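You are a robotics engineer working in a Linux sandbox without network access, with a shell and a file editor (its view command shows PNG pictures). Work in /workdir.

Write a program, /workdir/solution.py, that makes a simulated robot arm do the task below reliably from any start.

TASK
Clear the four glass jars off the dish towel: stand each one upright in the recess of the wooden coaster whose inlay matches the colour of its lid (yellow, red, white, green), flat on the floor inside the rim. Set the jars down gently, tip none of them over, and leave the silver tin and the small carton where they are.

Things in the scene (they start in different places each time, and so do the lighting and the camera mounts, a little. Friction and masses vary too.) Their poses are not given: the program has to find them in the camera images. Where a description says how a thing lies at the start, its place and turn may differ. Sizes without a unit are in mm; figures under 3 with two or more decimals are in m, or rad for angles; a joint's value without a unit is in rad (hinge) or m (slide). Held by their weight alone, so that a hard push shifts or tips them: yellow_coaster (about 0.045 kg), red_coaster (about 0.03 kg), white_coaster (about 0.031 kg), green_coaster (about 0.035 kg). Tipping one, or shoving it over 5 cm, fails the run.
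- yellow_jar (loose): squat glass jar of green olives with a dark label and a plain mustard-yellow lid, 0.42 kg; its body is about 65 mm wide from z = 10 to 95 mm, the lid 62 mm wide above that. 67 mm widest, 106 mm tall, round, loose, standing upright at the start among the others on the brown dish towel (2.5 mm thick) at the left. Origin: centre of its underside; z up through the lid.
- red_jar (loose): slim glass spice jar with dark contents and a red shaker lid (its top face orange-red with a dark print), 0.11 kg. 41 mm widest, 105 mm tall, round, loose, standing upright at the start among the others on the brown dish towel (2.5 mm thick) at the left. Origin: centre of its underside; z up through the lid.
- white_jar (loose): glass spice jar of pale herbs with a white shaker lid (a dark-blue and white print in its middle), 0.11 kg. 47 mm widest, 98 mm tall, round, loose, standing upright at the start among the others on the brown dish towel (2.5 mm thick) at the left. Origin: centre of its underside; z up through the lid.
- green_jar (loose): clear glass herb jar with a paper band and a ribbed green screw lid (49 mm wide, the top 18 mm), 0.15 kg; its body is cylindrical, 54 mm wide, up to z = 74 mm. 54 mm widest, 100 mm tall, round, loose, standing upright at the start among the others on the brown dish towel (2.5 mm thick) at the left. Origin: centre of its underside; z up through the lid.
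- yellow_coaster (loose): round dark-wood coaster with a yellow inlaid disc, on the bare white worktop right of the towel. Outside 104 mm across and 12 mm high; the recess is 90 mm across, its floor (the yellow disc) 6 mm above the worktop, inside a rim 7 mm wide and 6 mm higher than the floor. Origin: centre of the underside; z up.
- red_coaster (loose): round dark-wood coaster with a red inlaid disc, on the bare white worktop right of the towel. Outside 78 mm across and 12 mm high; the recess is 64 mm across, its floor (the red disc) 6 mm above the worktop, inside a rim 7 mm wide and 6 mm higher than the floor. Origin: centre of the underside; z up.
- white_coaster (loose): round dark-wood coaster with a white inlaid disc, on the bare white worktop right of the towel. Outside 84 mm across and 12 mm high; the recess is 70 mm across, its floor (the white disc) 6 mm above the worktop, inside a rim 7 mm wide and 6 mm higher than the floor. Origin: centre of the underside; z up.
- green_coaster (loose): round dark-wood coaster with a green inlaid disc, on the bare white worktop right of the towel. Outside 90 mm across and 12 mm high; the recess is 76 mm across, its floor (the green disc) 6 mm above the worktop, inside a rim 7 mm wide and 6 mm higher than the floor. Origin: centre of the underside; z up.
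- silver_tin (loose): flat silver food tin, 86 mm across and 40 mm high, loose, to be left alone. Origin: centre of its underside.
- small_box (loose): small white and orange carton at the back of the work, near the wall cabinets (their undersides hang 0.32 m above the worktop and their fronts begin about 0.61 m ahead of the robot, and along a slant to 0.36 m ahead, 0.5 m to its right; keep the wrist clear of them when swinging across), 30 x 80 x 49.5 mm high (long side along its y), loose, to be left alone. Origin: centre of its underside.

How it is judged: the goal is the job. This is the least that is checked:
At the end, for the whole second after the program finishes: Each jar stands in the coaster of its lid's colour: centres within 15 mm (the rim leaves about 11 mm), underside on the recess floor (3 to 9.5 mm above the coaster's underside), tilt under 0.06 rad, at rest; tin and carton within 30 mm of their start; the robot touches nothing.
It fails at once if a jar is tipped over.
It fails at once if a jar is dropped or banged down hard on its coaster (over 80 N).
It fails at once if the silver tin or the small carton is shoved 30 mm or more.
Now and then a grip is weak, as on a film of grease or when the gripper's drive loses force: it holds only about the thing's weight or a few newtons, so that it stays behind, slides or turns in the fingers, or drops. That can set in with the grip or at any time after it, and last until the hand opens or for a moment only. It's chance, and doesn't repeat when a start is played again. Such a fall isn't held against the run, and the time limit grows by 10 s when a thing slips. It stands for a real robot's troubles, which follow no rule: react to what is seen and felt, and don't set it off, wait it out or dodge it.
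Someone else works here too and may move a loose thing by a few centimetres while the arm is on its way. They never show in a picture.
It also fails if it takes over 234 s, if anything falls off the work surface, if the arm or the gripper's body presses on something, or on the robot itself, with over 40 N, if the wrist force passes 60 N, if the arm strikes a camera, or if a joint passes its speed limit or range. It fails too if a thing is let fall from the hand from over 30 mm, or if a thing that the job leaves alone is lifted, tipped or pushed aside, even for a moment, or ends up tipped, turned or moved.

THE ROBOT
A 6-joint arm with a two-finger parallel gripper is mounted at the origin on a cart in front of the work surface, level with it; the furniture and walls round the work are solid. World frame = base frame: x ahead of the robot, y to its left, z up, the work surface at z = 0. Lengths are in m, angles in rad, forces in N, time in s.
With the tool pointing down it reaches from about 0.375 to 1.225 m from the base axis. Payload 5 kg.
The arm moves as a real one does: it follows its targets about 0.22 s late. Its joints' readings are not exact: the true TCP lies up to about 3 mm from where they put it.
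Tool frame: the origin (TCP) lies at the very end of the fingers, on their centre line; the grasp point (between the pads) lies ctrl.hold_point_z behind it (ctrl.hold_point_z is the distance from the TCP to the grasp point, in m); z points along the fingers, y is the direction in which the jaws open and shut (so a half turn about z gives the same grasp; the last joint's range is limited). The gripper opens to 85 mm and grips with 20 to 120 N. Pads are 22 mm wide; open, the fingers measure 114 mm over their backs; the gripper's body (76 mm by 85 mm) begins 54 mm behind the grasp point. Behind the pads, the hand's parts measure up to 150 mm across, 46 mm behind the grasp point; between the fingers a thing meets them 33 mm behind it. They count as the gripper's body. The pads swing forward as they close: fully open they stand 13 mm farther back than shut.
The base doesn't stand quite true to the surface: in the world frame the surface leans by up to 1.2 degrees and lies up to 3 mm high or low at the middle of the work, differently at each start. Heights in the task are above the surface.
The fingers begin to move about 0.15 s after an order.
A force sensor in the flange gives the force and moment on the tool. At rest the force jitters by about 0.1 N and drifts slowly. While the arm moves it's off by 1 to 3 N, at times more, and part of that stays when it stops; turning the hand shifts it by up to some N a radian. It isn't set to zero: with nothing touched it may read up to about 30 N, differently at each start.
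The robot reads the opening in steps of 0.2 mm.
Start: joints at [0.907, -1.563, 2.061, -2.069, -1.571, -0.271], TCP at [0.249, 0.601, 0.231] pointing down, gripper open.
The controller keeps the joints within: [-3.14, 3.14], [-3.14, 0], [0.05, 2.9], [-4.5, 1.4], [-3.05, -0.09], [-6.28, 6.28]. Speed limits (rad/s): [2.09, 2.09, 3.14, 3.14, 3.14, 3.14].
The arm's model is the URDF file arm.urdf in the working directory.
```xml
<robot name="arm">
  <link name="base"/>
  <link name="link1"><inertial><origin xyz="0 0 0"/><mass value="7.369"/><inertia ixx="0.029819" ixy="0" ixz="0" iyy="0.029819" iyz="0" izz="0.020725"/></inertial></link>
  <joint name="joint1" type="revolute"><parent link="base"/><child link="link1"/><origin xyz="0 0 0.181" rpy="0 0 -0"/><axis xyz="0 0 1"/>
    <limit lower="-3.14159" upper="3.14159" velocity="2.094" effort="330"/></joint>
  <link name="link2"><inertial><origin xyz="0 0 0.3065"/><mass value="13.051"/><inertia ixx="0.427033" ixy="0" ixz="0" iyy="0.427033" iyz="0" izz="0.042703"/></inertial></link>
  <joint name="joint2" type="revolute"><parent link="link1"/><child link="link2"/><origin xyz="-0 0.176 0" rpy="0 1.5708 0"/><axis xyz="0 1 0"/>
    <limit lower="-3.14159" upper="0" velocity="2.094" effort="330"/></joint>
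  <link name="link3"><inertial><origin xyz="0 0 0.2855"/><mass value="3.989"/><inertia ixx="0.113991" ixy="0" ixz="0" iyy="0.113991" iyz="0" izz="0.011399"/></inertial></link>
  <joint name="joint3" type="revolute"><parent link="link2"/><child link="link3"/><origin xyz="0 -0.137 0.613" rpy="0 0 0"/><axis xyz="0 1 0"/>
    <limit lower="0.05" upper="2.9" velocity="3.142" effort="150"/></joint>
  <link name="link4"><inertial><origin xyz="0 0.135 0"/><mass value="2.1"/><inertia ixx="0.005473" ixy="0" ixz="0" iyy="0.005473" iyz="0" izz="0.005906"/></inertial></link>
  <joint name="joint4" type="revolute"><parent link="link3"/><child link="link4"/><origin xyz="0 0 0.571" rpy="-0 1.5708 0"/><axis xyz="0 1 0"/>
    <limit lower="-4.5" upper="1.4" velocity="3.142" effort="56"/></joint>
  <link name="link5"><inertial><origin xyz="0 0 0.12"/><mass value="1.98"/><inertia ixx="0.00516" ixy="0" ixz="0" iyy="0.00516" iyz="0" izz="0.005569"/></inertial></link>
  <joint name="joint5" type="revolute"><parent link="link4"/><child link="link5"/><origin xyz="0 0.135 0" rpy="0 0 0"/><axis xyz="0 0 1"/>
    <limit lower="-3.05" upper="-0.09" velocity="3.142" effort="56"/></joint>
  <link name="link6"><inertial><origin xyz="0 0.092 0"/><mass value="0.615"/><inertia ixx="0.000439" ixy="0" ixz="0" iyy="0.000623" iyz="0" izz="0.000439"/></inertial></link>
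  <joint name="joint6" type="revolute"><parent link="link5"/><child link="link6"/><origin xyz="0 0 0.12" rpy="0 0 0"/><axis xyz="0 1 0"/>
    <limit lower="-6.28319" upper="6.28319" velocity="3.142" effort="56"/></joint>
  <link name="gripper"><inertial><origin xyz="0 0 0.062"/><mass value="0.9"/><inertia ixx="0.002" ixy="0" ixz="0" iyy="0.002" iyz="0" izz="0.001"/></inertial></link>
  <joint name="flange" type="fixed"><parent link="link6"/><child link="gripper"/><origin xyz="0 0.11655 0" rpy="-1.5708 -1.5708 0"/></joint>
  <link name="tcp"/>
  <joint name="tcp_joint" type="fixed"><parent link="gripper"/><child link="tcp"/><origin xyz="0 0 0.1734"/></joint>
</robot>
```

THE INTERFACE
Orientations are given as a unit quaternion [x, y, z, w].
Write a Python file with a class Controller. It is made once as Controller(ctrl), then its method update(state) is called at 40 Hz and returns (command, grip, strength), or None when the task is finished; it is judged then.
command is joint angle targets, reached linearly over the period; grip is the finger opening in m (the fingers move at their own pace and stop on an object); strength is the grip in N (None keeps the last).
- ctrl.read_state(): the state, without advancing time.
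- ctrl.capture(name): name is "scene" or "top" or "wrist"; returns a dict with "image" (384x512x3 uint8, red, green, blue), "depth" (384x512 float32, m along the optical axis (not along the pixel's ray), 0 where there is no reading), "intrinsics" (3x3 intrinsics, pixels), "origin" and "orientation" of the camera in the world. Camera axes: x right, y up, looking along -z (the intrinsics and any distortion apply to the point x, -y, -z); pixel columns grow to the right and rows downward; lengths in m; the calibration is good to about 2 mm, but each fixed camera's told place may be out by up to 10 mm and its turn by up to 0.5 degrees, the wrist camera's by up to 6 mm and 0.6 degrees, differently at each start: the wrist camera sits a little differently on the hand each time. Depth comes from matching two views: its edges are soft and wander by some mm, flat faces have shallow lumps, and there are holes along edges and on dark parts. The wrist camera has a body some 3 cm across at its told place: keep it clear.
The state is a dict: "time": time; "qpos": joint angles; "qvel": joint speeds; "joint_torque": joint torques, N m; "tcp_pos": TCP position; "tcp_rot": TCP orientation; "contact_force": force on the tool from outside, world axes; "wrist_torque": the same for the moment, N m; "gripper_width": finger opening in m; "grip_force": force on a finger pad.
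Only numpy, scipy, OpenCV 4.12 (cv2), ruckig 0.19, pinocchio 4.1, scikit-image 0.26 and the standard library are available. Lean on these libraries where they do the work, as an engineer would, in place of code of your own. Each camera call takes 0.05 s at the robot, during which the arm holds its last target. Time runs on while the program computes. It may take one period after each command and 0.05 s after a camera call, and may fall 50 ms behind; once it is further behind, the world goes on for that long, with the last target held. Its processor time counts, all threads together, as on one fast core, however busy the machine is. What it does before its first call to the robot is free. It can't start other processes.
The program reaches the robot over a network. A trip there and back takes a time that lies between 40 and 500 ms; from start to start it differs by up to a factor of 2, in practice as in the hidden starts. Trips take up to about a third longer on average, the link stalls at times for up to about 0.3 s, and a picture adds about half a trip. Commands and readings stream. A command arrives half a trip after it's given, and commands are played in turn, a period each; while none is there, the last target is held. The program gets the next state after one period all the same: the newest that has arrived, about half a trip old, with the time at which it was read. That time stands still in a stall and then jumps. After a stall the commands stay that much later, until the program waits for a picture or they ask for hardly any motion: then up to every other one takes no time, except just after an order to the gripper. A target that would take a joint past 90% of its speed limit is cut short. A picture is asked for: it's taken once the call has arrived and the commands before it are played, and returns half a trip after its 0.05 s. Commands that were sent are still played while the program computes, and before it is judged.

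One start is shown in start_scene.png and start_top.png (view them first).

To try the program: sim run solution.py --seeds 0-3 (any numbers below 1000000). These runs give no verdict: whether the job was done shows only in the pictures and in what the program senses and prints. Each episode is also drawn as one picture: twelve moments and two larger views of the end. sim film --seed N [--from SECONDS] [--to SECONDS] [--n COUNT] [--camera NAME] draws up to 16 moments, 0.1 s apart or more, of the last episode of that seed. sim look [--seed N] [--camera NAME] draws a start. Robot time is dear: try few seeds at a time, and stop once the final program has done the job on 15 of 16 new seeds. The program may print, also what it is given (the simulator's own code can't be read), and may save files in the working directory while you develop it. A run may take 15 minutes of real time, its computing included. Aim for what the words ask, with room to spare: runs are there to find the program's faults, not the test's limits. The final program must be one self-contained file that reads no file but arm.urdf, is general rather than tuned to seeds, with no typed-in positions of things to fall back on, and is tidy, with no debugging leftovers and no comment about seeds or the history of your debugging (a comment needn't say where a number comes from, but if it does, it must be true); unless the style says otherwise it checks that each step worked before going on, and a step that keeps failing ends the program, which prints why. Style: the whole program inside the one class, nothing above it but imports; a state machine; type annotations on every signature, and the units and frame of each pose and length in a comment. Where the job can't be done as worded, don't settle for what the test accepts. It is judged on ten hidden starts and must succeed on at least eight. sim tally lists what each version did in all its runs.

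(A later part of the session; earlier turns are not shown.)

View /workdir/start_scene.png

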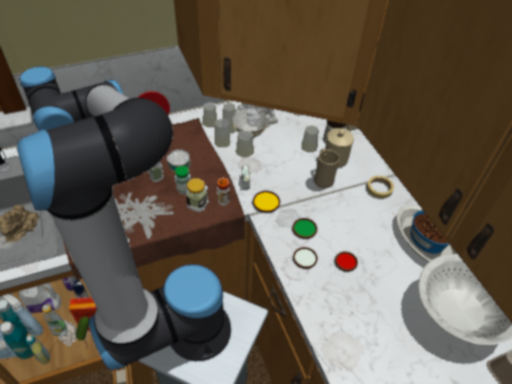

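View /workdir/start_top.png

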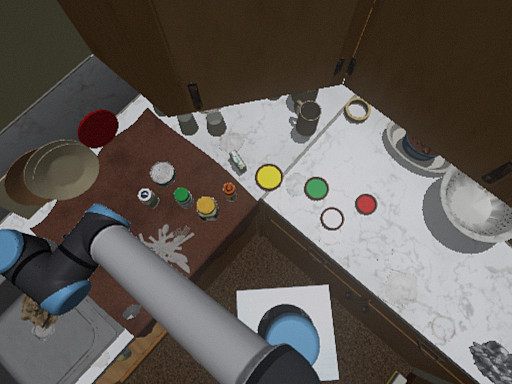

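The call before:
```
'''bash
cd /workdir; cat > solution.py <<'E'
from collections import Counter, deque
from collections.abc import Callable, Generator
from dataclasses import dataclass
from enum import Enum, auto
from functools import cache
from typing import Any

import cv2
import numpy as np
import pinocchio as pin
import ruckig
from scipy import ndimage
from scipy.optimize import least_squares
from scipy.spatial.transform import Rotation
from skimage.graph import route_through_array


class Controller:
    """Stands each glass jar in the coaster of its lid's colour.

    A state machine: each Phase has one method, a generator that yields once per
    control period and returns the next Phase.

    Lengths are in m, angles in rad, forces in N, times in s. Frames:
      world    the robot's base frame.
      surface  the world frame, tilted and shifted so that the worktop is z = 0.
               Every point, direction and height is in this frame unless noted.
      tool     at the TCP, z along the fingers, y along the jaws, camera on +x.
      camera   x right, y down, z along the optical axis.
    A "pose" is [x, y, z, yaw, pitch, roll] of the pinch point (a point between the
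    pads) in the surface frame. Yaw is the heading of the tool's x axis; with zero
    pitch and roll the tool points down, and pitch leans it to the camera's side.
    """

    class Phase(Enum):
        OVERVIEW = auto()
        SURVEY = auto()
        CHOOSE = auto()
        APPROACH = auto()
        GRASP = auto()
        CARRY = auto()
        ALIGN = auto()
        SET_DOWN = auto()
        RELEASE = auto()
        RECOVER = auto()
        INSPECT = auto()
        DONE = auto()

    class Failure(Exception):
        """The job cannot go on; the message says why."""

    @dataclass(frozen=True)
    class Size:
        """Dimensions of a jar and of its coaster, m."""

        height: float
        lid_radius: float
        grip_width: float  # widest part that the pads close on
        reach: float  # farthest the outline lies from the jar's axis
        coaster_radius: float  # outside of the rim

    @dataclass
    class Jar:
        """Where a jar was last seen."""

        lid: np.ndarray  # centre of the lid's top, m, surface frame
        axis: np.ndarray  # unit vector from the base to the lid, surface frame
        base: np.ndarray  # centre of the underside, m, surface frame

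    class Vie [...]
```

View /workdir/m.png

```text
overview 0.22228952700000004 [0.4662 0.2854] {'yellow': array([ 0.4048, -0.1068]), 'red': array([ 0.342 , -0.3327]), 'white': array([ 0.5533, -0.0011]), 'green': array([ 0.4995, -0.167 ])} [-0.0193  0.0019  0.9998  0.0075]
calib 0.596045231 [-0.0012  0.0021 -0.0007 -0.0008 -0.0002 -0.0001  0.0031  0.0032  0.0053] 
 [-0.4 -0.7  0.3  0.3 -0.1  0.   0.   0.1 -0.1  0.2  0.2  0.1  0.6  0.4 -0.3  0.1 -0.  -0.4  0.3  0.1 -0.5 -0.  -0.1 -0.2  0.3  0.6 -0.2 -0.2 -0.2 -0.2 -0.  -0.   0.1
 -0.1 -0.1  0.2  0.  -0.4 -0.   0.1] 2.5636593034526243
0.07 green [0.4377 0.155  0.0996] [0.0044 0.02  ] red [0.5637 0.3659 0.1031] [-0.0137  0.005 ] white [0.4626 0.2339 0.097 ] [0.0064 0.0156] yellow [0.3875 0.3308 0.1043] [-0.0042  0.016 ] [np.float64(-1.6), np.float64(0.5), np.float64(0.1), np.float64(-1.2)]
     C green [ 0.511  -0.1649]
0.06 green [0.4378 0.1577 0.0996] [0.0064 0.0285] red [0.5634 0.3671 0.1034] [-0.0334  0.0151] white [0.4631 0.2357 0.097 ] [-0.0143  0.0217] yellow [0.3872 0.332  0.104 ] [-0.0103  0.0098] [np.float64(-1.5), np.float64(0.9), np.float64(-0.1), np.float64(-0.0)]
     C
0.07 green [0.4379 0.1576 0.0991] [-0.005  0.013] red [0.5636 0.3682 0.1039] [-0.0195  0.0145] white [0.4622 0.235  0.097 ] [-0.0204  0.0134] yellow [0.3867 0.3328 0.104 ] [-0.0154  0.0118] [np.float64(-1.6), np.float64(0.3), np.float64(0.3), np.float64(-0.7)]
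     C white [0.5627 0.0029]
0.06 green [0.4377 0.1571 0.0987] [-0.0085  0.0194] red [0.5624 0.3675 0.1035] [-0.0228 -0.0023] white [0.4618 0.2352 0.0964] [-0.0163  0.0187] yellow [0.3856 0.3319 0.1036] [-0.0108  0.0097] [np.float64(-1.2), np.float64(0.7), np.float64(0.5), np.float64(-0.1)]
     C
0.09 green [0.437  0.1562 0.0996] [-0.0108  0.0071] red [0.5624 0.3665 0.105 ] [-0.046  -0.0006] white [0.4616 0.2342 0.0975] [-0.0129  0.0056] yellow [0.3855 0.3324 0.1046] [-0.014   0.0081] [np.float64(-0.2), np.float64(0.4), np.float64(-0.2), np.float64(-1.3)]
     C green [ 0.5113 -0.1649] white [0.5619 0.0025] yellow [ 0.4155 -0.1052]
0.07 []
     C green [ 0.5109 -0.165 ] red [ 0.3558 -0.3327] white [0.5621 0.0021] yellow [ 0.4151 -0.1061]
0.07 []
     C green [ 0.511 -0.165] red [ 0.356  -0.3334] white [0.5622 0.0025] yellow [ 0.4151 -0.106 ]
0.07 []
     C green [ 0.5109 -0.1648] red [ 0.356  -0.3328] white [0.5618 0.0023] yellow [ 0.4152 -0.1059]
0.07 []
     C green [ 0.5111 -0.1649] red [ 0.3561 -0.3328] white [0.5621 0.0022] yellow [ 0.4153 -0.1059]
choose green 0.16045363499999987
overview 0.2135929139999999 [0.4535 0.2578] {'yellow': array([ 0.6088, -0.0997]), 'red': array([ 0.4415, -0.1939]), 'white': array([ 0.3274, -0.3265]), 'green': array([ 0.4398, -0.0806])} [-0.0043  0.0187  0.9998 -0.0118]
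calib 0.5927553889999997 [-0.0047  0.002  -0.0108 -0.0026  0.0024  0.0008  0.0068  0.0082  0.0171] 
 [ 0.9 -2.7 -0.   1.1 -0.4  0.3 -0.2  0.1 -0.2  0.7 -0.1  0.4 -1.3  2.5  0.4 -0.7  0.5 -0.6  0.4 -0.1 -0.1 -0.7  0.3 -0.5  0.3  0.8 -0.1 -0.4 -0.1 -0.2 -0.2 -0.   0.2
 -0.2 -0.   0.1  0.4 -0.2 -0.6 -0.1] 2.377914274177079
0.06 green [0.4612 0.1789 0.0994] [-0.0021  0.0142] red [0.3826 0.2384 0.1038] [0.0171 0.0034] white [0.5469 0.2426 0.0973] [0.0018 0.0219] yellow [0.4604 0.3627 0.1042] [-0.0032 -0.0017] [np.float64(-1.8), np.float64(0.3), np.float64(0.5), np.float64(-0.8)]
     C
0.07 green [0.4591 0.1801 0.0994] [-0.0095  0.0235] red [0.3821 0.2397 0.1038] [-0.0121  0.01  ] white [0.5476 0.2443 0.0976] [-0.0075  0.025 ] yellow [0.4603 0.3645 0.1041] [-0.0063  0.0049] [np.float64(-1.5), np.float64(0.4), np.float64(0.2), np.float64(-1.0)]
     C red [ 0.4441 -0.1914]
0.07 green [0.4598 0.1806 0.0992] [-0.0186  0.0102] red [0.3821 0.2396 0.1033] [0.0007 0.0131] white [0.5464 0.2454 0.0975] [-0.014   0.0171] [np.float64(-1.9), np.float64(0.6), np.float64(-0.2), np.float64(-0.7)]
     C yellow [ 0.6069 -0.0887]
0.05 green [0.4594 0.1806 0.0986] [-0.0089  0.0105] red [0.3821 0.2392 0.1028] [-0.0042  0.0073] yellow [0.4596 0.3641 0.1039] [-0.0075  0.0029] [np.float64(-1.4), np.float64(0.8), np.float64(-0.6)]
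     C
0.09 green [0.4586 0.1792 0.0996] [-0.0205  0.0051] red [0.3809 0.238  0.1038] [-0.0026 -0.0019] white [0.5453 0.2428 0.0984] [-0.0221 -0.0022] yellow [0.4583 0.3644 0.1052] [-0.0196  0.0021] [np.float64(-0.1), np.float64(0.3), np.float64(-0.5), np.float64(-1.1)]
     C green [ 0.4402 -0.0742] red [ 0.4434 -0.1872] yellow [ 0.6086 -0.0914]
0.07 []
     C green [ 0.4397 -0.0754] red [ 0.443  -0.1878] white [ 0.3322 -0.3203] yellow [ 0.6088 -0.0912]
0.07 []
     C green [ 0.4398 -0.0752] red [ 0.4431 -0.188 ] white [ 0.3327 -0.3208] yellow [ 0.6086 -0.0908]
0.07 []
     C green [ 0.4398 -0.075 ] red [ 0.4431 -0.1876] white [ 0.3316 -0.3206] yellow [ 0.6081 -0.0914]
0.07 []
     C green [ 0.4401 -0.0751] red [ 0.4432 -0.1877] white [ 0.3323 -0.3203] yellow [ 0.6084 -0.0911]
choose green 0.16179015400000019
overview 0.20737599800000028 [0.4299 0.2848] {'yellow': array([ 0.4606, -0.1366]), 'red': array([ 0.5455, -0.2766]), 'white': array([ 0.5291, -0.0036]), 'green': array([ 0.4171, -0.3247])} [-0.0147  0.001   0.9999  0.0105]
calib 0.5987767270000006 [-0.0018  0.0086 -0.0135 -0.0039 -0.0018 -0.0006  0.0104  0.0101  0.0091] 
 [-51.9  13.   12.1  -3.7  10.9  -3.7   7.4  -2.4   5.   -0.8   5.4  -0.4   5.5  -0.6   5.6  -1.4   1.9  -1.   -0.9   0.2  -1.    0.2  -0.    0.6  -0.    0.    1.1  -0.3
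  -0.4  -0.1  -0.9   0.3   0.3   0.2  -0.2  -0.   -0.4   0.3  -0.5  -0. ] 2.221026025983171
0.07 green [0.339  0.2708 0.0991] [-0.0143  0.0171] red [0.478  0.349  0.1041] [-0.0019  0.0166] white [0.4095 0.1863 0.0984] [-0.0047  0.0189] yellow [0.4734 0.251  0.1063] [-0.0001  0.0111] [np.float64(-1.4), np.float64(0.5), np.float64(0.5), np.float64(-1.1)]
     C white [0.4205 0.0623]
0.07 green [0.3399 0.2714 0.0986] [-0.0064  0.0001] red [0.4775 0.3506 0.1042] [-0.0087  0.0305] yellow [0.4725 0.2527 0.1062] [-0.0078  0.011 ] [np.float64(-1.0), np.float64(0.3), np.float64(-1.0)]
     C white [0.5331 0.0021]
0.07 green [0.3373 0.2711 0.0982] [-0.0098  0.0138] red [0.4769 0.3503 0.1043] [-0.0083  0.016 ] white [0.4081 0.1876 0.0975] [-0.0182  0.0094] yellow [0.4713 0.2526 0.1061] [-0.0115  0.0096] [np.float64(-1.3), np.float64(0.7), np.float64(0.3), np.float64(-0.4)]
     C white [0.5318 0.0022]
0.05 red [0.4763 0.349  0.1044] [-0.0051  0.0128] white [0.4078 0.1885 0.0976] [-0.0189  0.0094] yellow [0.4712 0.2519 0.1062] [-0.0054  0.009 ] [np.float64(-0.6), np.float64(1.0), np.float64(0.5)]
     C
0.09 green [0.3342 0.2713 0.0988] [-0.0111  0.0021] red [0.4736 0.3488 0.1053] [-0.0137  0.0027] white [0.4041 0.1875 0.0979] [-0.0218  0.0021] yellow [0.468  0.2526 0.1069] [-0.0121  0.0156] [np.float64(-0.9), np.float64(0.4), np.float64(-0.2), np.float64(-0.4)]
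     C red [ 0.5486 -0.2686] white [0.5285 0.0034] yellow [ 0.4625 -0.1305]
0.07 []
     C green [ 0.4188 -0.3176] red [ 0.5473 -0.2685] white [0.5261 0.0051] yellow [ 0.4597 -0.1292]
0.07 []
     C green [ 0.4187 -0.3178] red [ 0.5467 -0.2681] white [0.5263 0.0056] yellow [ 0.4596 -0.1293]
0.07 []
     C green [ 0.4197 -0.3179] red [ 0.5477 -0.2681] white [0.5264 0.0053] yellow [ 0.4605 -0.1288]
0.07 []
     C green [ 0.4195 -0.318 ] red [ 0.5473 -0.2683] white [0.5266 0.0045] yellow [ 0.4605 -0.1294]
choose yellow 0.1752680730000007
```

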